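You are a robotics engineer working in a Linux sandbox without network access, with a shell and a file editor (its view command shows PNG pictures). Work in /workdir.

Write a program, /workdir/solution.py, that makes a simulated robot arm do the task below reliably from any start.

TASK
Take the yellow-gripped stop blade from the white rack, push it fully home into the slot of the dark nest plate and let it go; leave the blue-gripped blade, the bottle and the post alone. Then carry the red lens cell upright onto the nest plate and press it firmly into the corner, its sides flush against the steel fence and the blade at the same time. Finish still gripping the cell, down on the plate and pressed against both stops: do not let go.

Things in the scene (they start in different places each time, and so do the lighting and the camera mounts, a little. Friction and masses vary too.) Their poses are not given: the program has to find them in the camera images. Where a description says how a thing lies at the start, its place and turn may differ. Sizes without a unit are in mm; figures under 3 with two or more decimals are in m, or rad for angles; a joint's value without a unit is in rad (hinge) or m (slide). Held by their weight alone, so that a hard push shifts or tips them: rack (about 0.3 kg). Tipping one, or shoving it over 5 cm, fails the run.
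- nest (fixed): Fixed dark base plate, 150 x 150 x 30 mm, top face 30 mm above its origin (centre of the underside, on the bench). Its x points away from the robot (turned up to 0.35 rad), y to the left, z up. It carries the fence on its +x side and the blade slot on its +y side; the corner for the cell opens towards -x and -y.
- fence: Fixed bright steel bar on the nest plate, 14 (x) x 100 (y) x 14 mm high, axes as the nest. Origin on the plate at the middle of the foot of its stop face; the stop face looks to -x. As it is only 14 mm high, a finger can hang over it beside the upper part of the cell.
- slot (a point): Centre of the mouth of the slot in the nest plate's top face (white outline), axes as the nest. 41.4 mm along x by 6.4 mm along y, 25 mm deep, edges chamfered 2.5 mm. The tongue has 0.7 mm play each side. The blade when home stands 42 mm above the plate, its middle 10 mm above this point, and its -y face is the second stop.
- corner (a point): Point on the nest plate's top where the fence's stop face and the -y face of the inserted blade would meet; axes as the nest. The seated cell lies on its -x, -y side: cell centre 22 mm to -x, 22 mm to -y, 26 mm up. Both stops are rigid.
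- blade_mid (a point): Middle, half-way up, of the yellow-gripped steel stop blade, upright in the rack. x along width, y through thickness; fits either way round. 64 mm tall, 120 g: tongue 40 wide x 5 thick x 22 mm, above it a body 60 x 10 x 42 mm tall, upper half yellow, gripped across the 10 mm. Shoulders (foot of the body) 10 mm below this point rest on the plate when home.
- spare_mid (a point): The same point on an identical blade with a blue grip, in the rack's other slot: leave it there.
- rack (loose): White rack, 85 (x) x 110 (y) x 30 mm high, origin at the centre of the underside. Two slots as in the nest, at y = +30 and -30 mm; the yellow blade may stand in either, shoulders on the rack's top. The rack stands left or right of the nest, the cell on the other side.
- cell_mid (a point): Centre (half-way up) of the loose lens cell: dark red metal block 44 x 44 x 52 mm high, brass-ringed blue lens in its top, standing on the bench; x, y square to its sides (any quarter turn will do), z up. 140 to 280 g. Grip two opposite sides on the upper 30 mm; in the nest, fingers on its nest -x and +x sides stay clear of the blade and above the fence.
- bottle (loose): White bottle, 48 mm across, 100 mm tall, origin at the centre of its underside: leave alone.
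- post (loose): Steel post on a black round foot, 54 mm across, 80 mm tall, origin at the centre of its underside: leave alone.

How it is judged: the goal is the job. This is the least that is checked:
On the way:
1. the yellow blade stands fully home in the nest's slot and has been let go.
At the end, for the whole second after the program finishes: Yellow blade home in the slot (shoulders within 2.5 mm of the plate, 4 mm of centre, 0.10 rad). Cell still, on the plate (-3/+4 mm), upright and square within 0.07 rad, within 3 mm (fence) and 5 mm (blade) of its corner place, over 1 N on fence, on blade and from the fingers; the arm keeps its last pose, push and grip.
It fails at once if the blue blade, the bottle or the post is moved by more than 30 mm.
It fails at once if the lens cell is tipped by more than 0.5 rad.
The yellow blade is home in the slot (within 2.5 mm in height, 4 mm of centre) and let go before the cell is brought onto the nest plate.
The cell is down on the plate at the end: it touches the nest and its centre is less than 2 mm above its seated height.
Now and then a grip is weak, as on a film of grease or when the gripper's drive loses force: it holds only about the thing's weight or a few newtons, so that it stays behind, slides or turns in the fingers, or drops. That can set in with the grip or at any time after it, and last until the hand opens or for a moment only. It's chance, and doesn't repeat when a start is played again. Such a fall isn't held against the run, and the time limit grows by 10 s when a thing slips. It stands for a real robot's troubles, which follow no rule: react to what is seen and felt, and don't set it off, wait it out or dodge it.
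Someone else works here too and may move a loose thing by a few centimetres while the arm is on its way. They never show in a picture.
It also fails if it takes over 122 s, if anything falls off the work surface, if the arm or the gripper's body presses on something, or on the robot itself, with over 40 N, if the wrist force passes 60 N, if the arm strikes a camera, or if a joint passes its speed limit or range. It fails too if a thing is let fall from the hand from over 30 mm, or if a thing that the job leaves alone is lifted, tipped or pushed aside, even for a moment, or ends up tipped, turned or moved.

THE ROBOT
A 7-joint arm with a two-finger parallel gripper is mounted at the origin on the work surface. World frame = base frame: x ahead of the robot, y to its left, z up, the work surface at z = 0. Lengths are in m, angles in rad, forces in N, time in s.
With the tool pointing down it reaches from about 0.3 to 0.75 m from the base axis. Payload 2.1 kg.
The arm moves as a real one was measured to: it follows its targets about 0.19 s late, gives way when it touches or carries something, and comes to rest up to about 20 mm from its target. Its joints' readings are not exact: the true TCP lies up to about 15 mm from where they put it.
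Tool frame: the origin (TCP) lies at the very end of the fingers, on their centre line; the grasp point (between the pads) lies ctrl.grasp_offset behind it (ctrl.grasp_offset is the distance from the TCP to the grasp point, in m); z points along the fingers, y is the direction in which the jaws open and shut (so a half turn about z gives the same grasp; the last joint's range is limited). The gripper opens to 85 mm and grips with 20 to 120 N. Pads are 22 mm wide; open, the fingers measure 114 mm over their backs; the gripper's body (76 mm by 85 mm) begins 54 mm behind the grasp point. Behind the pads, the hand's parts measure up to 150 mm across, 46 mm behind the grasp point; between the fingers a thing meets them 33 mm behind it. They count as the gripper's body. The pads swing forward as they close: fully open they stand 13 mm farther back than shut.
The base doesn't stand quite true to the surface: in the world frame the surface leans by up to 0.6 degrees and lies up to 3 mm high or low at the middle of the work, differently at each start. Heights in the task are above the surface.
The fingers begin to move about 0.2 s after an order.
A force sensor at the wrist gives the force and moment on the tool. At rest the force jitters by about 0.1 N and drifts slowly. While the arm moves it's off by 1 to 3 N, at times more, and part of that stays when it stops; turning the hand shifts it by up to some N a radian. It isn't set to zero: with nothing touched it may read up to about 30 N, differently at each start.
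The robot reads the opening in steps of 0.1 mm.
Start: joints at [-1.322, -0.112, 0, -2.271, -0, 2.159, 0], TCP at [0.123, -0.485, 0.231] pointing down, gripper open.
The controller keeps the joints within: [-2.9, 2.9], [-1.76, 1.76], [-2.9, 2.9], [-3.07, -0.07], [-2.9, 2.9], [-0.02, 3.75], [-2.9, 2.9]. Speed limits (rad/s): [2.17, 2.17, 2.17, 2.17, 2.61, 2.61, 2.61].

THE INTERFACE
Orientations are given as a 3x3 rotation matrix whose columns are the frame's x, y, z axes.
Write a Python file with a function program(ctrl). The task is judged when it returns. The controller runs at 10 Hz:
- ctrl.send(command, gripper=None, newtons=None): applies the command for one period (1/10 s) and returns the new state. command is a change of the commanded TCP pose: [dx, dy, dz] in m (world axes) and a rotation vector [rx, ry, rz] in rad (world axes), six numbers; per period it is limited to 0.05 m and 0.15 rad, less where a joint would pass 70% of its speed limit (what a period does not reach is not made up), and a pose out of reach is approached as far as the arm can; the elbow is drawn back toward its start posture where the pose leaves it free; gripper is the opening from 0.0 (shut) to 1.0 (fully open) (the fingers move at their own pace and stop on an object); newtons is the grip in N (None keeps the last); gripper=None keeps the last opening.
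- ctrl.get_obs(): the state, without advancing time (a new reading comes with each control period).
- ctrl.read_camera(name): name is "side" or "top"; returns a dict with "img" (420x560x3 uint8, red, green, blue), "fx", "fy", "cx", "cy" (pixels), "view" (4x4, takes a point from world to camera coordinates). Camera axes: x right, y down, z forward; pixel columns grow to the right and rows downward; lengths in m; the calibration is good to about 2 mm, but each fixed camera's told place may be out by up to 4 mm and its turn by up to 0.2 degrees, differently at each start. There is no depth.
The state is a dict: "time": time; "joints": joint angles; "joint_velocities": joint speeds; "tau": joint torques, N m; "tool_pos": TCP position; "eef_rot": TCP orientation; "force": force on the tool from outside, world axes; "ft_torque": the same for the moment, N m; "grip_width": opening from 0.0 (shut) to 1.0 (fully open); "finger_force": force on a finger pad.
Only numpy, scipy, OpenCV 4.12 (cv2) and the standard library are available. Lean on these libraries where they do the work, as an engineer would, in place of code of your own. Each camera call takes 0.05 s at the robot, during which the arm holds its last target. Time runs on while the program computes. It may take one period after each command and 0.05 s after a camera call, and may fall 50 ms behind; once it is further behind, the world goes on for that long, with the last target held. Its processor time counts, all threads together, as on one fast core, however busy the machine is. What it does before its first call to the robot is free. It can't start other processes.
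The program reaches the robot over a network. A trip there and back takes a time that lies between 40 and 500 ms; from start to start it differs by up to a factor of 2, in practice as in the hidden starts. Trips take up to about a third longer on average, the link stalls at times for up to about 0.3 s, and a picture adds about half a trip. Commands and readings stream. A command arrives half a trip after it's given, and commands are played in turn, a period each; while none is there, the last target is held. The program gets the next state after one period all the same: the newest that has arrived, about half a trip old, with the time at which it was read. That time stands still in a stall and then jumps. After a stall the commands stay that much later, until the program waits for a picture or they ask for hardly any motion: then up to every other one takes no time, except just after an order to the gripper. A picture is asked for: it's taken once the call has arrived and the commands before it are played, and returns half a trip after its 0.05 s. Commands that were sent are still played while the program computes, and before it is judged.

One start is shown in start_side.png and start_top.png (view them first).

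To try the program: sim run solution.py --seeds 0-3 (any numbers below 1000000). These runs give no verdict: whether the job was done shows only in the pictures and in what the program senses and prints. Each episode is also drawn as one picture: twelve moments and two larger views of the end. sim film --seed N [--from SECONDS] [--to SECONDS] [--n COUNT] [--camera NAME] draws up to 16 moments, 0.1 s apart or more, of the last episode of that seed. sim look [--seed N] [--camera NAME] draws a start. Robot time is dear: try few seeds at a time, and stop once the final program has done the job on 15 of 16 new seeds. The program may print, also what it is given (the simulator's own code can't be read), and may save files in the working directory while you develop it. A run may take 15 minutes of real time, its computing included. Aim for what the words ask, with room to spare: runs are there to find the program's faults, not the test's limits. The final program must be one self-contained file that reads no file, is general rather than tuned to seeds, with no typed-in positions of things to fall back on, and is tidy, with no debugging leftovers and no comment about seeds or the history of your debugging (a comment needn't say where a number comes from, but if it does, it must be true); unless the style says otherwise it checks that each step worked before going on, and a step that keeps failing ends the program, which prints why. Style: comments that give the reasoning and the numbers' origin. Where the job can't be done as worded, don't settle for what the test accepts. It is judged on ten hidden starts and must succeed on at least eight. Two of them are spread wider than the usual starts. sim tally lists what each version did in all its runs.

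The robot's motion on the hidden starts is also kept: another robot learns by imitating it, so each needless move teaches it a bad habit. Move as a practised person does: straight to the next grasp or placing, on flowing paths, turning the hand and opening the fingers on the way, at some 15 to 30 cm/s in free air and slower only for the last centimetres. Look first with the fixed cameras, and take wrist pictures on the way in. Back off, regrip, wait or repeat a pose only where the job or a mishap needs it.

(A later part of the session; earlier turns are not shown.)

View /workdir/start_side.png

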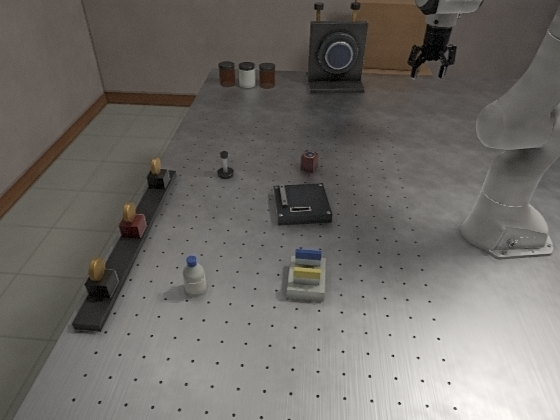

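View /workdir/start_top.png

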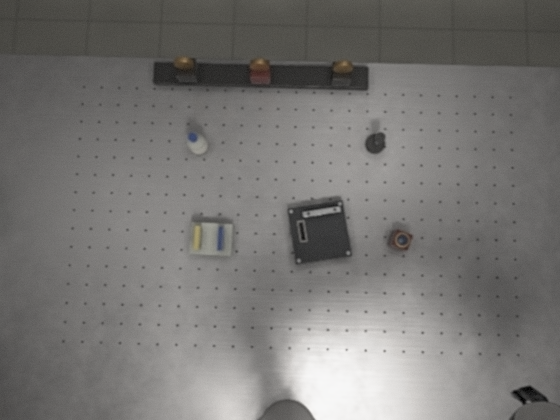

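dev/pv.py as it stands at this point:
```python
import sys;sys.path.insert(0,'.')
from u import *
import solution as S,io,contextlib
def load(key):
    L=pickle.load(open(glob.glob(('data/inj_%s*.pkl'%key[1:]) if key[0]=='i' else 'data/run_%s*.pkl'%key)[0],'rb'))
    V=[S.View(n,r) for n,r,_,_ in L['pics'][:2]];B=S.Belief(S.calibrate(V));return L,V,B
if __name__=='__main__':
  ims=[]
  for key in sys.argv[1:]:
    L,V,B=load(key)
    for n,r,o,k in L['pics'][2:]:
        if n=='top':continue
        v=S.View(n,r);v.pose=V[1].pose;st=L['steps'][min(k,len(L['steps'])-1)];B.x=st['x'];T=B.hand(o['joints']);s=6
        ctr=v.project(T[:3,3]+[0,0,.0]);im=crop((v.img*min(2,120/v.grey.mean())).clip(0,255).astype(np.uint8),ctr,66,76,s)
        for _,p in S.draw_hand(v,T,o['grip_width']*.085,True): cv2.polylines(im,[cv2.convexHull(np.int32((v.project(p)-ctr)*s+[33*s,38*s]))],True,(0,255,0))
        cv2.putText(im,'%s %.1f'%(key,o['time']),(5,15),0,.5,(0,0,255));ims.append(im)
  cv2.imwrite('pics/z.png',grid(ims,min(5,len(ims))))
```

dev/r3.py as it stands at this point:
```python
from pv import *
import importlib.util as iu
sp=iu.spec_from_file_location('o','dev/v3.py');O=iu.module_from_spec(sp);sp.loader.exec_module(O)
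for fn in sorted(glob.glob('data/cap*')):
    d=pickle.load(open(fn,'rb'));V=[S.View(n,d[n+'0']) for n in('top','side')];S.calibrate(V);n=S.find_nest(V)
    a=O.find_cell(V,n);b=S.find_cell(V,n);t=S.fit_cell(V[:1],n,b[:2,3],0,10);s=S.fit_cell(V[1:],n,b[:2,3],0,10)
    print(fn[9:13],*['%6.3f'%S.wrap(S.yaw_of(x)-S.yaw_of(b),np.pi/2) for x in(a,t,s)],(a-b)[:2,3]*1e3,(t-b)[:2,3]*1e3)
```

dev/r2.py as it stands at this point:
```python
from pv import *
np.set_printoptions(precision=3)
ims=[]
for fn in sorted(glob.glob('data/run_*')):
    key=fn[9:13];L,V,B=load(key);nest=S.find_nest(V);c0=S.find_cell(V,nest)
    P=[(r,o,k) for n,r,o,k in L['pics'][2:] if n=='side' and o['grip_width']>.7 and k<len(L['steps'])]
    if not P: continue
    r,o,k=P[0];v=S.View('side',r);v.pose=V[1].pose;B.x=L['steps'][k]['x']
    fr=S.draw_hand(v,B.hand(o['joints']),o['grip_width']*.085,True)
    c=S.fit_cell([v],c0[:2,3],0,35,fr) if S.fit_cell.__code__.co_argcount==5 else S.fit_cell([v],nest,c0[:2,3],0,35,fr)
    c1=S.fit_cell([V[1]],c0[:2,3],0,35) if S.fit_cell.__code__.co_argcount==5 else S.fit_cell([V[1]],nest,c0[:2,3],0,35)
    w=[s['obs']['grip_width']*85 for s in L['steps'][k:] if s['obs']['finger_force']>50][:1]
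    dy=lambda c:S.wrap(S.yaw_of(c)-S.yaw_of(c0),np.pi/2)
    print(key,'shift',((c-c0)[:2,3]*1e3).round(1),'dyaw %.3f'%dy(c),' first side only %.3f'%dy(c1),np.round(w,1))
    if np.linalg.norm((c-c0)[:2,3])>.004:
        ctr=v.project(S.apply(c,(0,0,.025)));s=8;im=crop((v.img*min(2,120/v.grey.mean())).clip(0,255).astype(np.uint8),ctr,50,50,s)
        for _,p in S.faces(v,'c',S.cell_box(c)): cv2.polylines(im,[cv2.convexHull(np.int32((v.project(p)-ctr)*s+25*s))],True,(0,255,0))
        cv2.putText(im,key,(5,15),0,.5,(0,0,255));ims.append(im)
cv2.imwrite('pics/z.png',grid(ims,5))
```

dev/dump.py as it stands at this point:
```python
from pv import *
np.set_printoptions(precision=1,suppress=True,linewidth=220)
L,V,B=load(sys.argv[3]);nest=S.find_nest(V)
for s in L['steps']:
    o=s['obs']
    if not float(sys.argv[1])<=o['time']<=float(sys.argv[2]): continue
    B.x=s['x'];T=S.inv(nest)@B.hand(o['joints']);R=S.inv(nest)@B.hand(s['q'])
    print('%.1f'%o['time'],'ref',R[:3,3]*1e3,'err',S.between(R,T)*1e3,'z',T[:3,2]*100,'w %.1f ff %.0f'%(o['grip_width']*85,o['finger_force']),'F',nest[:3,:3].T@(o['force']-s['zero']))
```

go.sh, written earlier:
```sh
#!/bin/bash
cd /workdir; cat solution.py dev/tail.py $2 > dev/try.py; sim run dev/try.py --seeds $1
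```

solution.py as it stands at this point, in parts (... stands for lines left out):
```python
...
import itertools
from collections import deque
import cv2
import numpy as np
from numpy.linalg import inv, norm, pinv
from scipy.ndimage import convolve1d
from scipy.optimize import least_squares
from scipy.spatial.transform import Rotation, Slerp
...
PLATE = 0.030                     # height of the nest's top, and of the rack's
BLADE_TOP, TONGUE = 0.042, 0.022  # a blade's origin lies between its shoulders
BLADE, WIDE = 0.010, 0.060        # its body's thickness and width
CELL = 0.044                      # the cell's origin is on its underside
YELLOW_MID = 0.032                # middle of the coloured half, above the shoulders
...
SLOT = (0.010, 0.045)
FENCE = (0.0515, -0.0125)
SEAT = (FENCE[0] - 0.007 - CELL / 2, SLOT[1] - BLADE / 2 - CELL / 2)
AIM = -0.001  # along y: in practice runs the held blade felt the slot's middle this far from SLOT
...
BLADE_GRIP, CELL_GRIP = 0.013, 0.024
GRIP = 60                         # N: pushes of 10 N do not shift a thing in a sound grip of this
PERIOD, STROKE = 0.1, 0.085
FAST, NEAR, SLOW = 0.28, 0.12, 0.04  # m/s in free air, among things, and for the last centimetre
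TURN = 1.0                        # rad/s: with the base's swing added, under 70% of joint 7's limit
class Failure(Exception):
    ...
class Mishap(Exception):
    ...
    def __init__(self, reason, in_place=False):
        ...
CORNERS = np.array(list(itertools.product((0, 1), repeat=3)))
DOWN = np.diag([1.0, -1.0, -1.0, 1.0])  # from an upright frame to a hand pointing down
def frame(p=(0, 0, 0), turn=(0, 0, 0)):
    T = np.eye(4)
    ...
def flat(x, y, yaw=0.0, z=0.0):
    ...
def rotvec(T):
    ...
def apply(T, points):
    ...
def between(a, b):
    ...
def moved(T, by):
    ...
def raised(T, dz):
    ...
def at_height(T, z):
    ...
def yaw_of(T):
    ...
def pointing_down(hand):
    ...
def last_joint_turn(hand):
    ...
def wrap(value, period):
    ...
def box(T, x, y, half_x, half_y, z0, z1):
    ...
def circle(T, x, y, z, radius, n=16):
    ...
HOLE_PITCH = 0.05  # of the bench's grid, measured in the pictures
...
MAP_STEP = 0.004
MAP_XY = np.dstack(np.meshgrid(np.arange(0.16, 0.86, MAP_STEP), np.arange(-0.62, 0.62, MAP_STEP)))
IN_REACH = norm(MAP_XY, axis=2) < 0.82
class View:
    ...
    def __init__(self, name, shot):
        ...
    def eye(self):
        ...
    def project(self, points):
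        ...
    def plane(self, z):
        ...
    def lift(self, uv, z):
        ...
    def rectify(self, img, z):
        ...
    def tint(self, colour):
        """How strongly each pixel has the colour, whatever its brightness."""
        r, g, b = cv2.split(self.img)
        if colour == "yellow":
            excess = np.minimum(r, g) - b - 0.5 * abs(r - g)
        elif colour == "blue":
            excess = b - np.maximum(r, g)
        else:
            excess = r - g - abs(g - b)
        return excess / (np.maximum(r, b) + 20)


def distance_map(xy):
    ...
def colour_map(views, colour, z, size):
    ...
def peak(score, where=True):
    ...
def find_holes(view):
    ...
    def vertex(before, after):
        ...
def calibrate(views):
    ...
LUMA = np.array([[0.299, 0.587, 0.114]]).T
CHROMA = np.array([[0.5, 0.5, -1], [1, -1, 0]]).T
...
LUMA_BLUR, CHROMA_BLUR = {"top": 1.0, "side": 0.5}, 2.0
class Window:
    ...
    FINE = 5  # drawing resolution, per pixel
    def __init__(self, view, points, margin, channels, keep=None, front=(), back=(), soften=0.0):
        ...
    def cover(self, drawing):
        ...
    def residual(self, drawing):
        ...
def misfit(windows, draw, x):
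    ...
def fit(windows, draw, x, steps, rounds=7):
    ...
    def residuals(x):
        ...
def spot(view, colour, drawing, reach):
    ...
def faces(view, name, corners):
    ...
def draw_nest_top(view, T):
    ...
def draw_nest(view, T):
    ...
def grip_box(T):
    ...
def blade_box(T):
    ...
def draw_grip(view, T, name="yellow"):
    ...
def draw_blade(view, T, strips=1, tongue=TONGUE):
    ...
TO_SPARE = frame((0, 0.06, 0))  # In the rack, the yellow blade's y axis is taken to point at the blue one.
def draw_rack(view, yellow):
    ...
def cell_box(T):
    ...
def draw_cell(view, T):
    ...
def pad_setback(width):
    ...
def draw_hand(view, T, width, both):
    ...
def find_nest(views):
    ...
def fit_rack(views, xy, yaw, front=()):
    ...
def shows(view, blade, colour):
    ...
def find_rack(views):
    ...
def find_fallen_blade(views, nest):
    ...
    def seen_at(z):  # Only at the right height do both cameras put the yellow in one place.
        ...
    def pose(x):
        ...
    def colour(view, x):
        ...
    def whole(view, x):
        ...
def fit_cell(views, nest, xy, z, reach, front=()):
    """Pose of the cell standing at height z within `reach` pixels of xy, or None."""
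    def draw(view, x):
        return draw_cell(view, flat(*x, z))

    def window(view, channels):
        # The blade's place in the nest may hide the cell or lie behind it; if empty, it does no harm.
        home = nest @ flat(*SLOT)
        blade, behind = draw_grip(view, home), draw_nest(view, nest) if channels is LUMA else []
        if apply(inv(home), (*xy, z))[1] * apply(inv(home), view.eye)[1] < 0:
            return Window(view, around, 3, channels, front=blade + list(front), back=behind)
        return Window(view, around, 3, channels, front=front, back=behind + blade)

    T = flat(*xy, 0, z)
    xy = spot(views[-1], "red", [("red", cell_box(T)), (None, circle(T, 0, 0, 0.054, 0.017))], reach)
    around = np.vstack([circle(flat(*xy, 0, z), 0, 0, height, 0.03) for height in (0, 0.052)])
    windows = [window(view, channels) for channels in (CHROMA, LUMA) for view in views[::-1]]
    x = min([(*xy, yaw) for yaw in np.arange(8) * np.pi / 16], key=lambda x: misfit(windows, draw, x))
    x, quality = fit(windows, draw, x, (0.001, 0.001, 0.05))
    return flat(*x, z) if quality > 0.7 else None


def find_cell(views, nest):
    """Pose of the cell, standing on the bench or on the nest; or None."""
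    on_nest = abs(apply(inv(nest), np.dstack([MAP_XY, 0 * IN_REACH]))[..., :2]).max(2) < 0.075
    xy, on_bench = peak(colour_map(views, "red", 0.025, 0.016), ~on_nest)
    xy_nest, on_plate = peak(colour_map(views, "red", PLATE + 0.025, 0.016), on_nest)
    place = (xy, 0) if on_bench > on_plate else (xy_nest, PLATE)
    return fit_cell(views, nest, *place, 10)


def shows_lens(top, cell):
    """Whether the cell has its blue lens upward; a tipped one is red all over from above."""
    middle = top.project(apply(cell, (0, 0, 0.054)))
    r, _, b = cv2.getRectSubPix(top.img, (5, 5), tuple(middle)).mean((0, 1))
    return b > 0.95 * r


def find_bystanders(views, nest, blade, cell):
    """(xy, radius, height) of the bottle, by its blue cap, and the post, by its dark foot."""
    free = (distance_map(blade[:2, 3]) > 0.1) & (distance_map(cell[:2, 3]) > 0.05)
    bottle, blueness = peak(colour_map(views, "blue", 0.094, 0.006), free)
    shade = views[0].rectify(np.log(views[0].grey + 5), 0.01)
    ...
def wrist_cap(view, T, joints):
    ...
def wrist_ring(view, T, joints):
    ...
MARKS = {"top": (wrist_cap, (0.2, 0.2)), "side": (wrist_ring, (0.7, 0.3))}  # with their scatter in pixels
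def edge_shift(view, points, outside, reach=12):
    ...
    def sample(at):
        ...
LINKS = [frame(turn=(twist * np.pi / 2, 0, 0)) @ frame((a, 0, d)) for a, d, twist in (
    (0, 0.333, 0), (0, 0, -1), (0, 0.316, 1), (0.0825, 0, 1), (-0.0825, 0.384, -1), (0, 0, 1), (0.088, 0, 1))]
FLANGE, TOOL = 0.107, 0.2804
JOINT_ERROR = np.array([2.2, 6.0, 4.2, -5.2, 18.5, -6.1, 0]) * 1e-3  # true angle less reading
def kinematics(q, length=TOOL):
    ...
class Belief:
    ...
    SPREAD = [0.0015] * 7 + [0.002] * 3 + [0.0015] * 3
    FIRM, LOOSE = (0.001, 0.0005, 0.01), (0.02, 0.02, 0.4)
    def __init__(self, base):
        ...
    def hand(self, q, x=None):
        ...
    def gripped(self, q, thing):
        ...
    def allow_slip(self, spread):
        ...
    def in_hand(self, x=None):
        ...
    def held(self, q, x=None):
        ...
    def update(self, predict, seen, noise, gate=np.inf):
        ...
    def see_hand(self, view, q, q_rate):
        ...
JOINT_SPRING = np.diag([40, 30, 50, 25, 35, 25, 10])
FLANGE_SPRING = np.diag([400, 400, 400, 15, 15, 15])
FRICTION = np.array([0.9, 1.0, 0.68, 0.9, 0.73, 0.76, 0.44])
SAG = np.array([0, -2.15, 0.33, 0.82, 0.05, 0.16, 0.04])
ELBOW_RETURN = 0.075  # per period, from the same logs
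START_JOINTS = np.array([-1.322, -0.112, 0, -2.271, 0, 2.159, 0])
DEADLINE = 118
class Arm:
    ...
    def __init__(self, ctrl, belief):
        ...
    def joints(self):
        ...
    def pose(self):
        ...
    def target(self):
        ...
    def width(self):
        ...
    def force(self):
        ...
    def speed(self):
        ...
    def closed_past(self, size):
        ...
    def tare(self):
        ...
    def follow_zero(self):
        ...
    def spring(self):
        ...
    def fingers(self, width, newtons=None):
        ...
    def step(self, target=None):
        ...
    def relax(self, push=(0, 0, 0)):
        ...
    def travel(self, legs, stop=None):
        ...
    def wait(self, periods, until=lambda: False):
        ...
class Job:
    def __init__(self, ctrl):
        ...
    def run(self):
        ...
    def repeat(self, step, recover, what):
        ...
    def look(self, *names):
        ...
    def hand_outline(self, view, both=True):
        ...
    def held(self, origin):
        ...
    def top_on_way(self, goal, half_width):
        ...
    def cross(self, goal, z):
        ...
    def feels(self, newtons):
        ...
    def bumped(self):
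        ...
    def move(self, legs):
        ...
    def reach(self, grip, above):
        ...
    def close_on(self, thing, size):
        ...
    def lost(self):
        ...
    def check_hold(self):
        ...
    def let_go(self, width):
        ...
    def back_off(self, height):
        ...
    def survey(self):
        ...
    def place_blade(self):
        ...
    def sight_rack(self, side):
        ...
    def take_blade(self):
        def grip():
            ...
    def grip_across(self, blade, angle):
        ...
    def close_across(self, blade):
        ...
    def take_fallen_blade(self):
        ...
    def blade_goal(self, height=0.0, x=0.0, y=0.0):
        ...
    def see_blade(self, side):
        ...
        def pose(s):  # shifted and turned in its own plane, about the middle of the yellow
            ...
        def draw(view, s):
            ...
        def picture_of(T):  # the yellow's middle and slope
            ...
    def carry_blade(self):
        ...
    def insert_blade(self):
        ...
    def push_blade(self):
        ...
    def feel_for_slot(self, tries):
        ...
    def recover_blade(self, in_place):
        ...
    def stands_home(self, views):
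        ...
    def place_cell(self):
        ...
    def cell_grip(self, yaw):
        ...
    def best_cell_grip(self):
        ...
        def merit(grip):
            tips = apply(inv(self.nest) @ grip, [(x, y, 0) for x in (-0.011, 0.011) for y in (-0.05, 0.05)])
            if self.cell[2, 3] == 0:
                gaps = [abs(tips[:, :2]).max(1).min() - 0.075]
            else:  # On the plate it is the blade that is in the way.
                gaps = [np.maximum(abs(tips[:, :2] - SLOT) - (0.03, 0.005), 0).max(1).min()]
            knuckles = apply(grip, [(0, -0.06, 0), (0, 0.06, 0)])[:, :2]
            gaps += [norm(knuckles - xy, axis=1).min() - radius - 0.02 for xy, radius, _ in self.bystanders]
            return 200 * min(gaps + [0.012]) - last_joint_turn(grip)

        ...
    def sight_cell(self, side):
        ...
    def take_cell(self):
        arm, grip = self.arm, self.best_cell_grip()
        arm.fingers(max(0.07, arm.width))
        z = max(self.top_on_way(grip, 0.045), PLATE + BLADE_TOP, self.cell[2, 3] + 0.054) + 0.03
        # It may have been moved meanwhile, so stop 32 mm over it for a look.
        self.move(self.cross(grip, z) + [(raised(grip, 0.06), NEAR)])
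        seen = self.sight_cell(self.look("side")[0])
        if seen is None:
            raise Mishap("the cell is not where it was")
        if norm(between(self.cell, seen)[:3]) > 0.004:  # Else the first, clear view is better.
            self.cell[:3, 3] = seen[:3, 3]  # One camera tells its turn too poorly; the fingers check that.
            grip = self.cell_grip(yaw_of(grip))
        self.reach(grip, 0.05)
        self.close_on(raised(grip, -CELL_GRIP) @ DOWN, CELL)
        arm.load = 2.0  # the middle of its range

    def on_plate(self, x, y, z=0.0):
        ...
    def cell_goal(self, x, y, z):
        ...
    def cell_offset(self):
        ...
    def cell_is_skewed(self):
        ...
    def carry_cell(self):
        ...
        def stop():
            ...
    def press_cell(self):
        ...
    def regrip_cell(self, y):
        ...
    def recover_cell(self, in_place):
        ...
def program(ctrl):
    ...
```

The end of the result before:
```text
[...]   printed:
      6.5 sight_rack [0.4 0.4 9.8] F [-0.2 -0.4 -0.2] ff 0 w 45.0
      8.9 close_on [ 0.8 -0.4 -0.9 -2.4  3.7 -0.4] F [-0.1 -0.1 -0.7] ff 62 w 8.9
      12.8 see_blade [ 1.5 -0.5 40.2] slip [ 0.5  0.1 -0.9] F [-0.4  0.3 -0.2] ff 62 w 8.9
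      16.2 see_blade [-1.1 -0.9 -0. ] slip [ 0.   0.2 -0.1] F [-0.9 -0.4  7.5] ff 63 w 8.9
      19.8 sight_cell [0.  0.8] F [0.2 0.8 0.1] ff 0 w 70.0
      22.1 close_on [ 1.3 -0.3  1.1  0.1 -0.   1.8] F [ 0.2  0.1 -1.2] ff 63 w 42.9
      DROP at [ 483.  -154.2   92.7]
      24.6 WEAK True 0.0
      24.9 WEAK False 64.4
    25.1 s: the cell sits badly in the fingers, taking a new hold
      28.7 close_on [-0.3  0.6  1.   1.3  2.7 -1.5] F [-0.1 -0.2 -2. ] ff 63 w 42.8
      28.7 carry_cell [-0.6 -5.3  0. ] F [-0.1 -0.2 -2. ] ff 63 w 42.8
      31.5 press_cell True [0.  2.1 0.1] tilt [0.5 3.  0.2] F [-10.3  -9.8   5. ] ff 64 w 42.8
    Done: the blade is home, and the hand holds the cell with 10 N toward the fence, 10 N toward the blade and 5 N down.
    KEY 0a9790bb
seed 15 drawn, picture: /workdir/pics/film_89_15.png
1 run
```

```bash
cd /workdir && cat > dev/s2.py <<'E'
_pc=Job.press_cell
def _pc2(s):
    r=_pc(s)
    if 'x' not in _L:
        _L['x']=1;s.holding=None;raise Mishap('injected')
    return r
Job.press_cell=_pc2
_fc=find_cell
def find_cell(v,n):
    r=_fc(v,n);print('  cell',None if r is None else ((inv(n)@r)[:3,3]*1e3,yaw_of(inv(n)@r)),SEAT);return r
_HOOK.append(lambda *a:a)
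E
dev/go.sh 219 dev/s2.py
```

```text
seed 219: ran (34.18 s, 0.73 s of it while the program computed)
  peaks (forces smoothed over 0.04 s; joint_speed as a share of its limit): {'wrist_N': 16.4, 'joint_speed': 0.48}; upsets: ['cell was moved 19 mm at 10.3 s']
  printed:
      cell (array([-67.6, 224.7, -30. ]), np.float64(0.9784781901908641)) (0.0225, 0.018000000000000002)
      5.8 sight_rack [-1.9  0.4 47. ] F [-0.8 -0.1 -0.4] ff 0 w 45.0
      8.1 close_on [-0.8  0.2 -0.7  0.2  0.9  0.3] F [ 0.2 -0.1 -1.1] ff 60 w 9.0
      12.0 see_blade [ 1.4 -2.5 39.4] slip [ 0.8  0.  -1.4] F [-0.4 -0.5 -0.5] ff 60 w 9.0
      15.3 see_blade [-1.4 -0.8 -0.3] slip [ 1.  -0.2 -1.6] F [-0.5  0.2  9.5] ff 61 w 9.0
      18.5 sight_cell [ 2.9 18.8] F [-0.2 -0.1  0.1] ff 0 w 70.0
      21.0 close_on [ 1.6  1.2  2.2 -0.7 -1.5  2.8] F [ 0.8 -0.1 -1.2] ff 64 w 42.7
      24.0 carry_cell [-7.2 -6.1 -0.5] F [-0.8 -0.4  3.1] ff 65 w 42.7
      26.9 press_cell True [-0.8  0.6 -0.5] tilt [-3.3  3.6 -3.8] F [-10.6 -10.    6.8] ff 65 w 42.7
    26.9 s, placing the cell: injected
      32.0 survey [-0.7  2.2  2.4  4.7 -3.  -2.6] F [0. 0. 0.] ff 0 w 70.0
      cell None (0.0225, 0.018000000000000002)
    Stopped: the cell fell and does not stand upright
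    KEY 3871ec38
seed 219 drawn, picture: /workdir/pics/film_90_219.png
1 run
```

```bash
cd /workdir && cat > dev/r4.py <<'E'
from pv import *
np.set_printoptions(precision=3)
f=S.fit
def g(w,d,x,*a,**k):
    r=f(w,d,x,*a,**k);print('fit',np.array(x),r[0],[round(float(1-x.residual(d(x.view,r[0])).var()/(x.residual([]).var()+1e-6)),2) for x in w]);return r
L,V,B=load('i3871');nest=S.find_nest(V);S.fit=g
W=[S.View(n,r) for n,r,_,_ in L['pics'][-3:-1]]
for w,v in zip(W,V): w.pose=v.pose
T=nest@S.flat(*S.SEAT);print('true',T[:2,3],S.yaw_of(T))
on=abs(S.apply(S.inv(nest),np.dstack([S.MAP_XY,0*S.IN_REACH]))[...,:2]).max(2)<.075
print(S.peak(S.colour_map(W,'red',.025,.016),~on),S.peak(S.colour_map(W,'red',.055,.016),on))
c=S.find_cell(W,nest);print(c is not None and S.shows_lens(W[0],c))
ims=[]
for v in W:
    ctr=v.project(S.apply(T,(0,0,.025)));s=9;im=crop((v.img*min(2,120/v.grey.mean())).clip(0,255).astype(np.uint8),ctr,70,70,s)
    for _,p in S.faces(v,'c',S.cell_box(T)): cv2.polylines(im,[cv2.convexHull(np.int32((v.project(p)-ctr)*s+35*s))],True,(0,255,0))
    ims.append(im)
cv2.imwrite('pics/z.png',grid(ims,2))
E
python3 dev/r4.py
```

View /workdir/pics/z.png

```text
true [0.679 0.078] 0.34464122401121927
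(array([ 0.716, -0.008]), np.float32(0.0075930846)) (array([0.7  , 0.056]), np.float32(0.012662329))
fit [0.689 0.026 0.393] [0.689 0.028 0.315] [0.26, 0.22, 0.11, -0.22]
False
```

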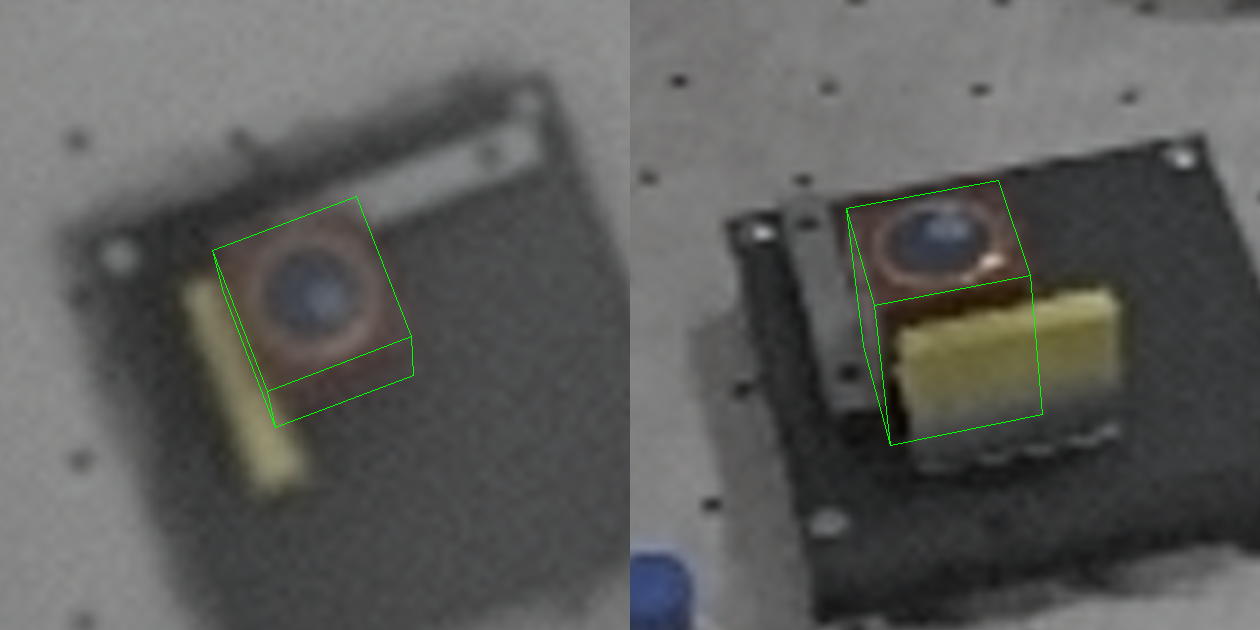

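```bash
cd /workdir && python3 - <<'E'
s=open('solution.py').read()
def R(a,b):
    global s
    assert s.count(a)==1,a
    s=s.replace(a,b)
R('''            excess = r - g - abs(g - b)
''','''            excess = np.maximum(r - g - abs(g - b), 0)  # or the yellow blade cancels a cell beside it
''')
R('xy = spot(views[-1], "red"','xy = spot(views[0], "red"')
R('''        # It may have been moved meanwhile, so stop 32 mm over it for a look.
        self.move(self.cross(grip, z) + [(raised(grip, 0.06), NEAR)])
        seen = self.sight_cell(self.look("side")[0])
        if seen is None:
''','''        # It may have been moved meanwhile, so stop 32 mm over it for a look; not on the plate,
        # where it has only just fallen and the blade hides it.
        self.move(self.cross(grip, z) + [(raised(grip, 0.06), NEAR)])
        seen = self.sight_cell(self.look("side")[0]) if self.cell[2, 3] == 0 else self.cell
        if seen is None:
''')
open('solution.py','w').write(s)
E
python3 dev/r4.py; python3 dev/r3.py | awk '{print $1,$2}' | paste - - - - - - - -; python3 dev/r2.py | cut -c1-42| paste - - -; python3 dev/t3.py | sed 's/.*red/red/' | cut -c1-18 | paste - - - - - - - -
```

```text
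true [0.679 0.078] 0.34464122401121927
(array([ 0.692, -0.016]), np.float32(0.016532483)) (array([0.68, 0.06]), np.float32(0.035307247))
fit [0.68  0.073 0.393] [0.678 0.079 0.347] [0.96, 0.91, 0.24, 0.74]
True
0205 0.007	0292 -0.000	12e0 -0.000	134a 0.003	1566 -0.000	1ab3 0.001	1ec8 0.001	2485 -0.000
28b7 0.001	3202 0.001	383a 0.002	3871 0.001	3e35 -0.001	43fd -0.001	495c 0.005	50dd 0.004
52b8 -0.006	5c79 -0.001	5deb 0.007	608f 0.002	7429 -0.000	747f 0.004	822a -0.005	8934 0.004
989e 0.000	9ca2 0.002	ac48 0.011	d201 -0.001	d446 0.002	e6df 0.005	f202 -0.001	f2c2 0.004
0c1d shift [-12.6  21.6] dyaw 0.006  first	11b8 shift [-19.8 -10.9] dyaw -0.013  firs	1467 shift [0.2 0.2] dyaw 0.002  first sid
1e88 shift [-24.4   8.1] dyaw -0.011  firs	1ee4 shift [0.5 0.3] dyaw -0.008  first si	3e14 shift [0.1 1.1] dyaw 0.001  first sid
414d shift [ 0.  -1.2] dyaw -0.023  first 	4559 shift [10.  13.2] dyaw -0.036  first 	4783 shift [ -0.1 -17.4] dyaw 0.131  first
57fd shift [0.  0.2] dyaw -0.002  first si	747f shift [13.6 10.9] dyaw -0.009  first 	751e shift [0.  0.2] dyaw -0.002  first si
7be7 shift [-17.6 -26.4] dyaw -0.039  firs	822a shift [ 14. -19.] dyaw -0.076  first 	82c8 shift [16.4 -8.5] dyaw 0.002  first s
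989e shift [0.1 0.3] dyaw 0.005  first sid	9baa shift [-0.   0.4] dyaw 0.009  first s	a223 shift [-0.1  0.5] dyaw 0.005  first s
ac48 shift [16.1  2.1] dyaw -0.002  first 	cba1 shift [-0.2  0.6] dyaw -0.018  first 	ef5b shift [-0.3 -1.3] dyaw -0.010  first 
red [0.14 0.01] ye	red [0.08 0.01] ye	red [0.14 0.02] ye	red [0.13 0.02] ye	red [0.11 0.  ] ye	red [0.11 0.02] ye	red [0.09 0.01] ye	red [0.12 0.01] ye
red [0.07 0.  ] ye	red [0.11 0.01] ye	red [0.13 0.02] ye	red [0.08 0.  ] ye	red [0.09 0.  ] ye	red [0.15 0.02] ye	red [0.08 0.01] ye	red [0.12 0.01] ye
red [0.14 0.01] ye	red [0.1  0.01] ye	red [0.09 0.01] ye	red [0.12 0.02] ye	red [0.07 0.  ] ye	red [0.15 0.02] ye	red [0.04 0.01] ye	red [0.1 0. ] yel 
red [0.05 0.  ] ye	red [0.13 0.01] ye	red [0.08 0.  ] ye	red [0.11 0.  ] ye	red [0.14 0.03] ye	red [0.1  0.01] ye	red [0.11 0.01] ye	red [0.07 0.01] ye
red [0.02 0.01] ye
```

```bash
cd /workdir && python3 - <<'E'
s=open('solution.py').read()
def R(a,b):
    global s
    assert s.count(a)==1,a
    s=s.replace(a,b)
i=s.index('def find_cell(');j=s.index('def shows_lens')
s=s[:i]+'''def find_cell(views, nest):
    """Pose of the cell, standing on the bench or on the nest; or None."""
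    def on_nest(xy):
        return abs((xy - nest[:2, 3]) @ nest[:2, :2]).max(-1) < 0.075

    red = np.where(on_nest(MAP_XY), *[colour_map(views, "red", z + 0.025, 0.016) for z in (PLATE, 0)])
    for _ in range(3):  # Glare can leave it hardly redder than other things.
        xy, _ = peak(red)
        cell = fit_cell(views, nest, xy, PLATE if on_nest(xy) else 0, 10)
        if cell is not None:
            return cell
        red[distance_map(xy) < 0.04] = 0
    return None


'''+s[j:]
open('solution.py','w').write(s)
E
python3 dev/r4.py;  python3 dev/r3.py | awk '{print $1,$2}' | paste - - - - - - - -; python3 - <<'E'
import sys;sys.path.insert(0,'/workdir/dev');import os;os.chdir('/workdir')
from pv import *
for k in('1e88','822a','989e'):
    L,V,B=load(k);red=S.colour_map(V,'red',.025,.016);w=True
    for i in range(3):
        xy,p=S.peak(red,w);w=w&(S.distance_map(xy)>.06);print(k,xy,round(float(p),4),S.fit_cell(V,S.find_nest(V),xy,0,10) is not None)
E
```

```bash
cd /workdir && dev/go.sh 219 dev/s2.py
```

```text
true [0.679 0.078] 0.34464122401121927
(array([ 0.692, -0.016]), np.float32(0.016532483)) (array([0.68, 0.06]), np.float32(0.035307247))
fit [0.68  0.073 0.393] [0.678 0.079 0.347] [0.96, 0.91, 0.24, 0.74]
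True
0205 0.007	0292 -0.000	12e0 -0.000	134a 0.003	1566 -0.000	1ab3 0.001	1ec8 0.001	2485 -0.000
28b7 0.001	3202 0.001	383a 0.002	3871 0.001	3e35 -0.001	43fd -0.001	495c 0.005	50dd 0.004
52b8 -0.006	5c79 -0.001	5deb 0.007	608f 0.002	7429 -0.000	747f 0.004	822a -0.005	8934 0.004
989e 0.000	9ca2 0.002	ac48 0.011	d201 -0.001	d446 0.002	e6df 0.005	f202 -0.001	f2c2 0.004
1e88 [0.6  0.22] 0.0217 True
1e88 [ 0.49 -0.05] 0.0052 False
1e88 [ 0.17 -0.62] 0.0027 False
822a [0.4  0.28] 0.0425 True
822a [0.41 0.22] 0.0099 False
822a [ 0.43 -0.09] 0.0069 False
989e [0.38 0.36] 0.0535 True
989e [0.38 0.3 ] 0.0124 False
989e [0.33 0.34] 0.0054 False
```

```text
seed 219: ran (84.06 s, 1.86 s of it while the program computed)
  peaks (forces smoothed over 0.04 s; joint_speed as a share of its limit): {'wrist_N': 15.5, 'joint_speed': 0.45}; upsets: ['cell was moved 19 mm at 10.5 s']
  printed:
      cell (array([-67.6, 224.8, -30. ]), np.float64(0.9810608572564818)) (0.0225, 0.018000000000000002)
      6.0 sight_rack [-1.8  0.6 43.7] F [-0.8 -0.1 -0.5] ff 0 w 45.0
      8.3 close_on [ 0.4 -0.  -0.5  0.2 -0.6  0.2] F [ 0.2 -0.1 -0.9] ff 60 w 9.0
      12.3 see_blade [ 1.  -2.5 39.4] slip [ 0.7 -0.  -1.2] F [ 0.1 -0.5 -0.2] ff 60 w 9.0
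      15.5 see_blade [-1.4 -0.7 -0.3] slip [ 0.6 -0.2 -1.2] F [ 0.4 -0.1  7.3] ff 61 w 9.0
      18.7 sight_cell [ 3.  18.7] F [-0.1  0.2  0. ] ff 0 w 70.0
      21.2 close_on [ 1.9  1.1  2.  -0.3 -1.8  3. ] F [ 0.7  0.1 -0.9] ff 64 w 42.7
      24.4 carry_cell [-6.4 -6.4 -0.6] F [-0.5  0.4  1.9] ff 64 w 42.7
      27.2 press_cell True [-0.7  0.7 -0.7] tilt [-2.9  2.9 -3.3] F [-10.3  -9.9   6.1] ff 65 w 42.7
    27.2 s, placing the cell: injected
      32.2 survey [-0.9  2.   2.4  4.7 -3.2 -2.8] F [0. 0. 0.] ff 0 w 70.0
      cell (array([22.5, 18.8,  0. ]), np.float64(0.004506973890921799)) (0.0225, 0.018000000000000002)
    38.2 s, placing the cell: the fingers missed it
      43.0 survey [-0.5  1.6  2.1  3.5 -3.9  2.8] F [0. 0. 0.] ff 0 w 70.0
      cell (array([22.2, 17. ,  0. ]), np.float64(0.014070017398595301)) (0.0225, 0.018000000000000002)
    49.0 s, placing the cell: the fingers missed it
      53.9 survey [-0.2  1.4  1.9  2.6 -4.5  4.4] F [0. 0. 0.] ff 0 w 70.0
      cell (array([21.7, 17.9,  0. ]), np.float64(0.018287599913698188)) (0.0225, 0.018000000000000002)
    59.8 s, placing the cell: the fingers missed it
      64.9 survey [ 0.2  1.5  2.   2.8 -5.   3.8] F [0. 0. 0.] ff 0 w 70.0
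      cell (array([20.6, 18.2,  0. ]), np.float64(0.045574840555864034)) (0.0225, 0.018000000000000002)
    70.8 s, placing the cell: the fingers missed it
      76.1 survey [ 0.3  1.4  2.2  3.1 -4.7  4.3] F [0. 0. 0.] ff 0 w 70.0
      cell (array([19.3, 18.1,  0. ]), np.float64(0.043039545376596065)) (0.0225, 0.018000000000000002)
    81.9 s, placing the cell: the fingers missed it
    Stopped: placing the cell keeps failing: the fingers missed it
    KEY 3871ec38
seed 219 drawn, picture: /workdir/pics/film_91_219.png
1 run
```

```bash
cd /workdir && python3 - <<'E'
s=open('solution.py').read()
def R(a,b):
    global s
    assert s.count(a)==1,a
    s=s.replace(a,b)
R('''            tips = apply(inv(self.nest) @ grip, [(x, y, 0) for x in (-0.011, 0.011) for y in (-0.05, 0.05)])
''','''            span = [(x, y, 0) for x in (-0.011, 0.011) for y in np.linspace(-0.05, 0.05, 21)]  # over both pads
            span = apply(inv(self.nest) @ grip, span)[:, :2]
''')
R("abs(tips[:, :2]).max(1)","abs(span).max(1)")
R("abs(tips[:, :2] - SLOT)","abs(span - SLOT)")
open('solution.py','w').write(s)
E
dev/go.sh 219 dev/s2.py
```

```text
seed 219: ran (44.27 s, 1.09 s of it while the program computed)
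  peaks (forces smoothed over 0.04 s; joint_speed as a share of its limit): {'wrist_N': 15.07, 'joint_speed': 0.45}; upsets: ['cell was moved 19 mm at 10.5 s']
  printed:
      cell (array([-67.6, 224.8, -30. ]), np.float64(0.9810608572564818)) (0.0225, 0.018000000000000002)
      6.0 sight_rack [-1.8  0.6 49.2] F [-1.1 -0.3 -0.6] ff 0 w 45.0
      8.3 close_on [ 0.4  0.1 -0.5  0.5 -0.5  0.1] F [-0.2  0.3 -1.1] ff 60 w 9.0
      12.3 see_blade [ 0.8 -2.8 39.4] slip [ 0.7 -0.  -1.2] F [ 0.  -0.5 -0.2] ff 60 w 9.0
      15.7 see_blade [-1.4 -0.6 -0.3] slip [ 0.6 -0.1 -1.1] F [-0.  -0.   8.8] ff 62 w 9.0
      18.7 sight_cell [ 3.  18.7] F [ 0.2 -0.1  0. ] ff 0 w 70.0
      21.4 close_on [ 2.   0.9  1.9 -0.3 -1.7  3. ] F [ 0.2 -0.4 -0.8] ff 64 w 42.7
      24.4 carry_cell [-7.3 -6.  -0.9] F [-1.1  0.9  4.6] ff 46 w 43.0
      27.3 press_cell True [-1.   3.3 -0.6] tilt [-0.6  7.6 -2.9] F [-9.8 -9.1  5.4] ff 122 w 41.8
    27.3 s, placing the cell: injected
      32.3 survey [-0.8  2.1  2.3  4.5 -3.  -2.9] F [0. 0. 0.] ff 0 w 70.0
      cell (array([22.3, 17.8,  0. ]), np.float64(-0.0007039897766375659)) (0.0225, 0.018000000000000002)
      37.4 close_on [-0.8 -0.7  0.2 -0.1  3.6 -3. ] F [-0.7  0.  -0.8] ff 64 w 42.8
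      39.4 carry_cell [-6.3 -5.7 -0.5] F [-0.3 -0.1  1.6] ff 64 w 42.8
      42.3 press_cell True [-0.9  2.9 -0.5] tilt [-0.7  3.3  3.3] F [-10.8  -9.4   6.3] ff 65 w 42.8
    Done: the blade is home, and the hand holds the cell with 11 N toward the fence, 9 N toward the blade and 6 N down.
    KEY 3871ec38
seed 219 drawn, picture: /workdir/pics/film_92_219.png
1 run
```

```bash
cd /workdir && cp solution.py dev/v4.py && awk 'length>118{print FNR": "length}' solution.py; sim run solution.py --seeds 300-303 | grep -v printed
```

```text
seed 300: ran (27.72 s, 0.8 s of it while the program computed)
  peaks (forces smoothed over 0.04 s; joint_speed as a share of its limit): {'wrist_N': 14.62, 'joint_speed': 0.48}; upsets: ['cell was moved 15 mm at 9.2 s']
    Done: the blade is home, and the hand holds the cell with 10 N toward the fence, 9 N toward the blade and 7 N down.
seed 301: ran (27.69 s, 0.74 s of it while the program computed)
  peaks (forces smoothed over 0.04 s; joint_speed as a share of its limit): {'wrist_N': 14.5, 'joint_speed': 0.49}; upsets: ['cell was moved 23 mm at 8.9 s']
    Done: the blade is home, and the hand holds the cell with 11 N toward the fence, 9 N toward the blade and 7 N down.
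seed 302: ran (32.06 s, 0.86 s of it while the program computed)
  peaks (forces smoothed over 0.04 s; joint_speed as a share of its limit): {'wrist_N': 15.44, 'joint_speed': 0.54}; upsets: ['cell was moved 35 mm at 20.8 s']
    15.6 s, placing the blade: the blade is in the slot but was not seen to be home
    Done: the blade is home, and the hand holds the cell with 10 N toward the fence, 11 N toward the blade and 7 N down.
seed 303: ran (28.52 s, 0.87 s of it while the program computed)
  peaks (forces smoothed over 0.04 s; joint_speed as a share of its limit): {'wrist_N': 15.16, 'joint_speed': 0.54}
    Done: the blade is home, and the hand holds the cell with 10 N toward the fence, 10 N toward the blade and 7 N down.
seed 300 drawn, picture: /workdir/pics/film_96_300.png
seed 301 drawn, picture: /workdir/pics/film_96_301.png
seed 302 drawn, picture: /workdir/pics/film_96_302.png
seed 303 drawn, picture: /workdir/pics/film_96_303.png
4 run
```

```bash
cd /workdir && sim film --seed 302 --from 12 --to 16.5 --n 16; dev/go.sh 302
```

```text
picture: /workdir/pics/part_5_302.png
seed 302: ran (28.97 s, 0.76 s of it while the program computed)
  peaks (forces smoothed over 0.04 s; joint_speed as a share of its limit): {'wrist_N': 15.18, 'joint_speed': 0.54}; upsets: ['cell was moved 35 mm at 17.2 s']
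  printed:
      6.2 sight_rack [ 0.2  0.7 -2.5] F [-0.  -0.8 -0.5] ff 0 w 45.0
      8.3 close_on [ 0.6 -0.6 -1.2 -0.1  1.  -0.7] F [ 0.7  0.1 -0.9] ff 60 w 9.0
      11.7 see_blade [-0.5 -0.7 40.5] slip [-0.4  0.   0.8] F [-0.2  0.2 -0.6] ff 60 w 9.0
      14.6 see_blade [-1.3 -0.6 -0.3] slip [-0.5  0.   0.9] F [-1.3 -0.   7.5] ff 61 w 9.0
      18.6 sight_cell [-31.9  13.5] F [-0.1  0.3 -0.2] ff 0 w 70.0
      20.9 close_on [ 0.3  0.4  0.2 -0.1 -0.4  1. ] F [-4.1  1.3  3.5] ff 62 w 42.8
      24.3 carry_cell [-7.3 -4.8 -0.4] F [-0.9 -0.5  2.7] ff 66 w 42.8
      27.1 press_cell True [-0.6  0.4  0.5] tilt [-6.1  4.  -1.4] F [-10.4 -10.5   7.6] ff 67 w 42.8
    Done: the blade is home, and the hand holds the cell with 10 N toward the fence, 10 N toward the blade and 8 N down.
    KEY 9d976edc
seed 302 drawn, picture: /workdir/pics/film_97_302.png
1 run
```

View /workdir/pics/part_5_302.png

```bash
cd /workdir && python3 dev/dump.py 12.4 15.6 9d97 | cut -c1-170; cat > dev/r5.py <<'E'
from pv import *
np.set_printoptions(precision=1,suppress=True)
for fn in sorted(glob.glob('data/run_*')+glob.glob('data/inj_*')):
    key=('i' if 'inj' in fn else '')+fn[9:13];L,V,B=load(key);nest=S.find_nest(V)
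    P=[(o,k) for n,r,o,k in L['pics'][2:] if n=='side' and o['grip_width']<.15 and o['finger_force']>20 and k<len(L['steps'])]
    if len(P)<2: continue
    o,k=P[-1];s=L['steps'][k-1];B.x=s['x'];B.grasp=s['grasp'];h=lambda o:(S.inv(nest)@B.held(o['joints']))[2,3]*1e3
    print(key,'last steps',np.array([h(x['obs']) for x in L['steps'][k-4:k]]),'pic %.1f'%h(o),'dt %.2f'%(o['time']-s['obs']['time']),'after',np.array([h(x['obs']) for x in L['steps'][k:k+3]]),'Fz %.1f'%(o['force']-s['zero'])[2])
E
python3 dev/r5.py
```

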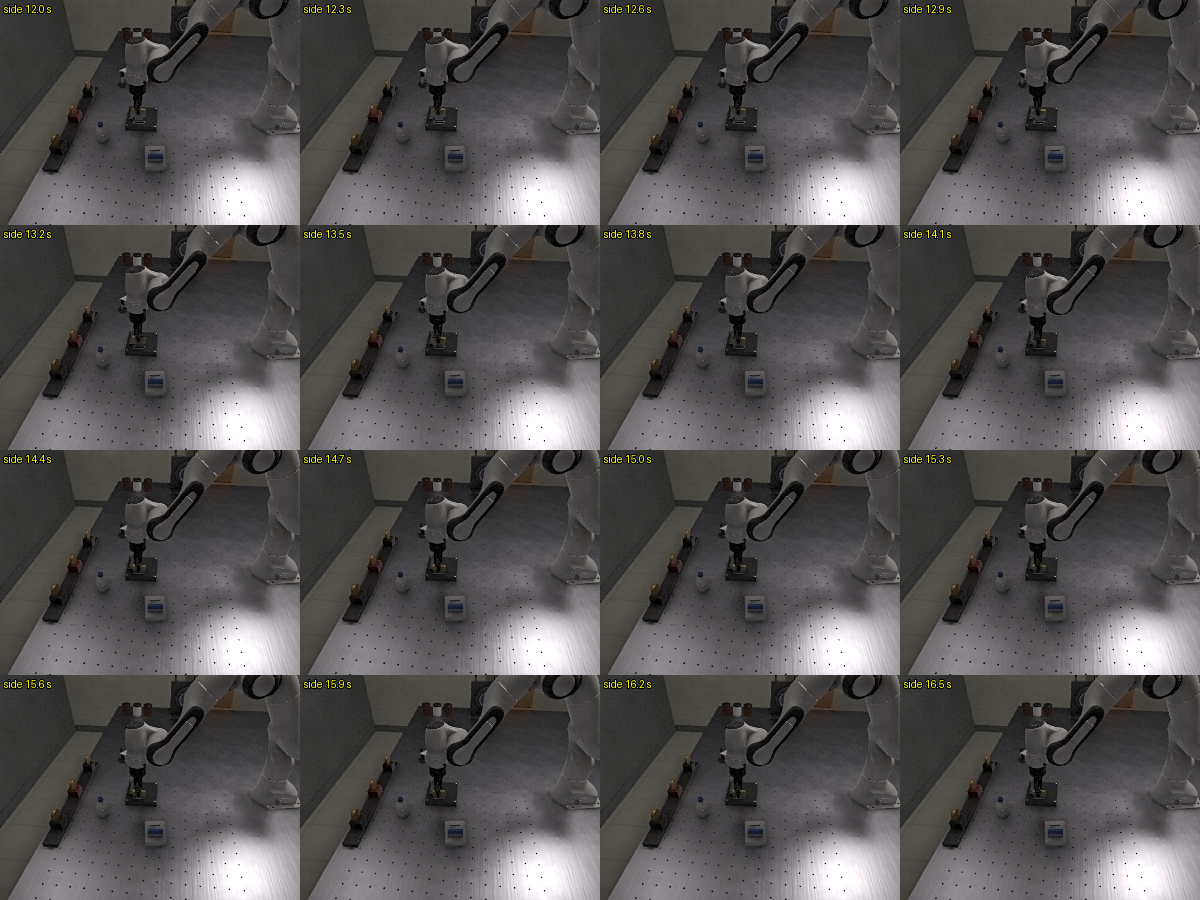

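```text
12.4 ref [11.3 44.  40.9] err [-0.6  0.3 11.1  1.9 -2.1 -0.2] z [   0.1    0.2 -100. ] w 9.0 ff 60 F [ 0.1 -0.   0.2]
12.5 ref [11.3 44.  37.6] err [-0.9  0.2 13.8  1.8 -1.4 -0.3] z [   0.     0.2 -100. ] w 9.0 ff 60 F [ 0.1  0.1 -0.1]
12.6 ref [11.3 44.  34.7] err [-1.1  0.2 15.9  1.6 -0.4 -0.3] z [  -0.1    0.2 -100. ] w 9.0 ff 60 F [-0.   0.1  0.4]
12.7 ref [11.3 44.  32. ] err [-1.2  0.1 16.8  1.6 -0.  -0.3] z [  -0.1    0.2 -100. ] w 9.0 ff 60 F [0.  0.5 0.4]
12.8 ref [11.3 44.  30. ] err [-1.1  0.2 15.   1.5  0.3 -0.3] z [  -0.1    0.1 -100. ] w 9.0 ff 60 F [ 0.  -0.1  0.6]
12.9 ref [11.3 44.  28.7] err [-1.1  0.3 13.1  1.4  0.7 -0.1] z [  -0.2    0.1 -100. ] w 9.0 ff 60 F [-0.1  0.1  0.3]
13.0 ref [11.3 44.  28. ] err [-1.2  0.4 11.4  1.3  1.   0. ] z [  -0.2    0.1 -100. ] w 9.0 ff 60 F [-0.3  0.4  0.3]
13.1 ref [11.3 44.  27.8] err [-1.2  0.5  8.8  1.2  1.3  0.2] z [  -0.2    0.1 -100. ] w 9.0 ff 60 F [ 0.2 -0.   0.6]
13.2 ref [11.3 44.  27.8] err [-1.2  0.5  5.8  1.   1.5  0.4] z [  -0.3    0.1 -100. ] w 9.0 ff 60 F [-0.4 -0.   0.3]
13.3 ref [11.3 44.  27.8] err [-1.   0.5  2.4  0.6  1.8  0.5] z [  -0.3    0.1 -100. ] w 9.0 ff 60 F [0.1 0.4 0.2]
13.4 ref [11.3 44.  27.8] err [-0.9  0.5  1.2  0.5  2.   0.5] z [  -0.3    0.1 -100. ] w 9.0 ff 60 F [-0.1  0.3  0.2]
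13.5 ref [11.3 44.  27.8] err [-0.8  0.5  0.5  0.5  2.   0.5] z [  -0.3    0.  -100. ] w 9.0 ff 60 F [0.1 0.3 0.1]
13.6 ref [11.3 44.  27.8] err [-0.6  0.5  0.2  0.5  2.   0.5] z [  -0.3    0.  -100. ] w 9.0 ff 60 F [0.1 0.2 0.3]
13.7 ref [11.3 44.  27.8] err [-0.9  0.5 -0.5  0.4  3.1  0.5] z [  -0.4    0.  -100. ] w 9.0 ff 60 F [0.  0.3 0.6]
13.8 ref [11.3 44.  27.3] err [-1.4  0.4 -2.   0.2  4.6  0.5] z [  -0.6    0.  -100. ] w 9.0 ff 60 F [1.  0.5 0.8]
13.9 ref [11.3 44.  25.3] err [-1.4  0.4 -4.   0.1  4.9  0.5] z [  -0.6    0.  -100. ] w 9.0 ff 60 F [1.9 0.6 0.9]
14.0 ref [11.3 44.  21.3] err [-1.5  0.3 -4.9 -0.1  5.8  0.5] z [  -0.7   -0.  -100. ] w 9.0 ff 60 F [2.3 0.3 0.9]
14.1 ref [11.3 44.  16.5] err [-1.4  0.3 -3.6 -0.3  7.   0.5] z [  -0.8   -0.  -100. ] w 9.0 ff 60 F [2.6 0.3 0.4]
14.9 ref [10.4 44.4 11.7] err [-0. -0. -0. -0.  0. -0.] z [  -0.8   -0.  -100. ] w 9.0 ff 61 F [-1.4  0.   7.7]
15.1 ref [10.4 44.4 11.7] err [-0. -0. -0. -0.  0. -0.] z [  -0.8   -0.  -100. ] w 9.0 ff 61 F [-1.2 -0.1  7.7]
15.2 ref [10.4 44.4 11.7] err [-0. -0.  0.  0.  0. -0.] z [  -0.8   -0.  -100. ] w 9.0 ff 61 F [-1.3 -0.   7.7]
15.3 ref [10.4 44.4 11.7] err [ 0.2  0.   0.2  0.  -0.4 -0. ] z [  -0.8   -0.  -100. ] w 9.0 ff 61 F [-0.7  0.   4.2]
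15.4 ref [10.4 44.4 11.7] err [ 0.3  0.   0.2  0.1 -0.6 -0. ] z [  -0.7   -0.  -100. ] w 13.6 ff 0 F [ 0.1 -0.3  1.3]
15.4 ref [10.4 44.4 11.7] err [ 0.4  0.1  0.2  0.1 -0.6  0. ] z [  -0.7   -0.  -100. ] w 25.9 ff 0 F [-0.1 -0.1  1.3]
15.6 ref [10.4 44.4 12.7] err [ 0.4  0.1 -0.8  0.1 -0.6  0. ] z [  -0.7   -0.  -100. ] w 42.1 ff 0 F [-0.   0.   1.4]
i0a97 last steps [12.4  9.3  5.7  3. ] pic 0.1 dt 0.59 after [0.1 0.1 0.1] Fz 7.5
i3871 last steps [12.4  7.6  3.5  0.3] pic -0.5 dt 0.66 after [-0.5 -0.5 -0.5] Fz 8.8
i7a69 last steps [4.9 3.3 3.2 2.9] pic 0.3 dt 0.48 after [0.3 0.3 0.3] Fz 10.0
if2c2 last steps [ 6.   5.6  3.8 -0. ] pic 0.1 dt 0.58 after [0.1 0.1 0.1] Fz 10.6
0c1d last steps [7.5 2.6 0.8 0.7] pic 0.7 dt 0.73 after [0.7 0.7 0.7] Fz 12.5
11b8 last steps [12.6  6.   4.5  0.5] pic 0.1 dt 0.44 after [0.1 0.1 0.1] Fz 7.9
1467 last steps [20.  19.9 19.9 19.8] pic 19.7 dt 0.54 after [19.7 19.7 19.7] Fz 18.7
1e88 last steps [9.3 8.6 6.9 2.5] pic -0.3 dt 0.54 after [-0.3 -0.3 -0.3] Fz 6.1
1ee4 last steps [9.7 7.2 3.7 0. ] pic -0.0 dt 0.33 after [-0.  -0.   0.1] Fz 7.8
3e14 last steps [10.6  5.1  2.   0.9] pic -0.1 dt 0.38 after [-0.1 -0.1 -0. ] Fz 9.1
414d last steps [14.3  9.9  3.7  1.1] pic -0.5 dt 0.46 after [-0.5 -0.5 -0.5] Fz 8.1
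4559 last steps [6.2 4.3 2.4 2. ] pic -0.4 dt 0.49 after [-0.4 -0.4 -0.4] Fz 8.6
4783 last steps [8.5 7.8 3.9 0.6] pic 0.3 dt 0.57 after [0.3 0.3 0.3] Fz 7.6
57fd last steps [17.1 12.1  5.3  0.8] pic 0.1 dt 0.43 after [0.1 0.1 0.1] Fz 7.3
747f last steps [6.1 6.  4.9 2.9] pic 0.1 dt 0.53 after [0.1 0.1 0.1] Fz 8.6
751e last steps [11.2  6.4  3.2  1.7] pic -0.6 dt 0.41 after [-0.6 -0.6 -0.6] Fz 6.6
7be7 last steps [14.  11.   6.7  2.4] pic -0.4 dt 0.45 after [-0.4 -0.4 -0.4] Fz 5.7
822a last steps [7.  6.2 3.9 0.9] pic -0.2 dt 0.49 after [-0.2 -0.2 -0.2] Fz 8.7
82c8 last steps [ 7.5  2.  -0.6 -0.6] pic -0.5 dt 0.57 after [-0.5 -0.5 -0.5] Fz 4.9
989e last steps [8.8 7.3 5.2 2.6] pic -0.9 dt 0.37 after [-0.9 -0.9 -0.9] Fz 9.4
9baa last steps [15.6  8.6  2.3  0. ] pic -0.3 dt 0.49 after [-0.3 -0.3 -0.3] Fz 9.5
9d97 last steps [13.6  9.6  4.7  1.1] pic -0.3 dt 0.47 after [-0.3 -0.3 -0.3] Fz 7.5
a223 last steps [8.6 5.5 3.6 2.2] pic -0.6 dt 0.44 after [-0.6 -0.6 -0.6] Fz 7.9
ac48 last steps [10.6  8.   4.2  0.9] pic -0.9 dt 0.43 after [-0.9 -0.9 -0.9] Fz 9.3
cba1 last steps [11.3  4.8 -0.3 -2.5] pic -2.6 dt 0.53 after [-2.6 -2.6 -2.6] Fz 3.8
ef5b last steps [4.6 4.4 3.6 1.2] pic -0.5 dt 0.62 after [-0.5 -0.5 -0.5] Fz 6.6
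```

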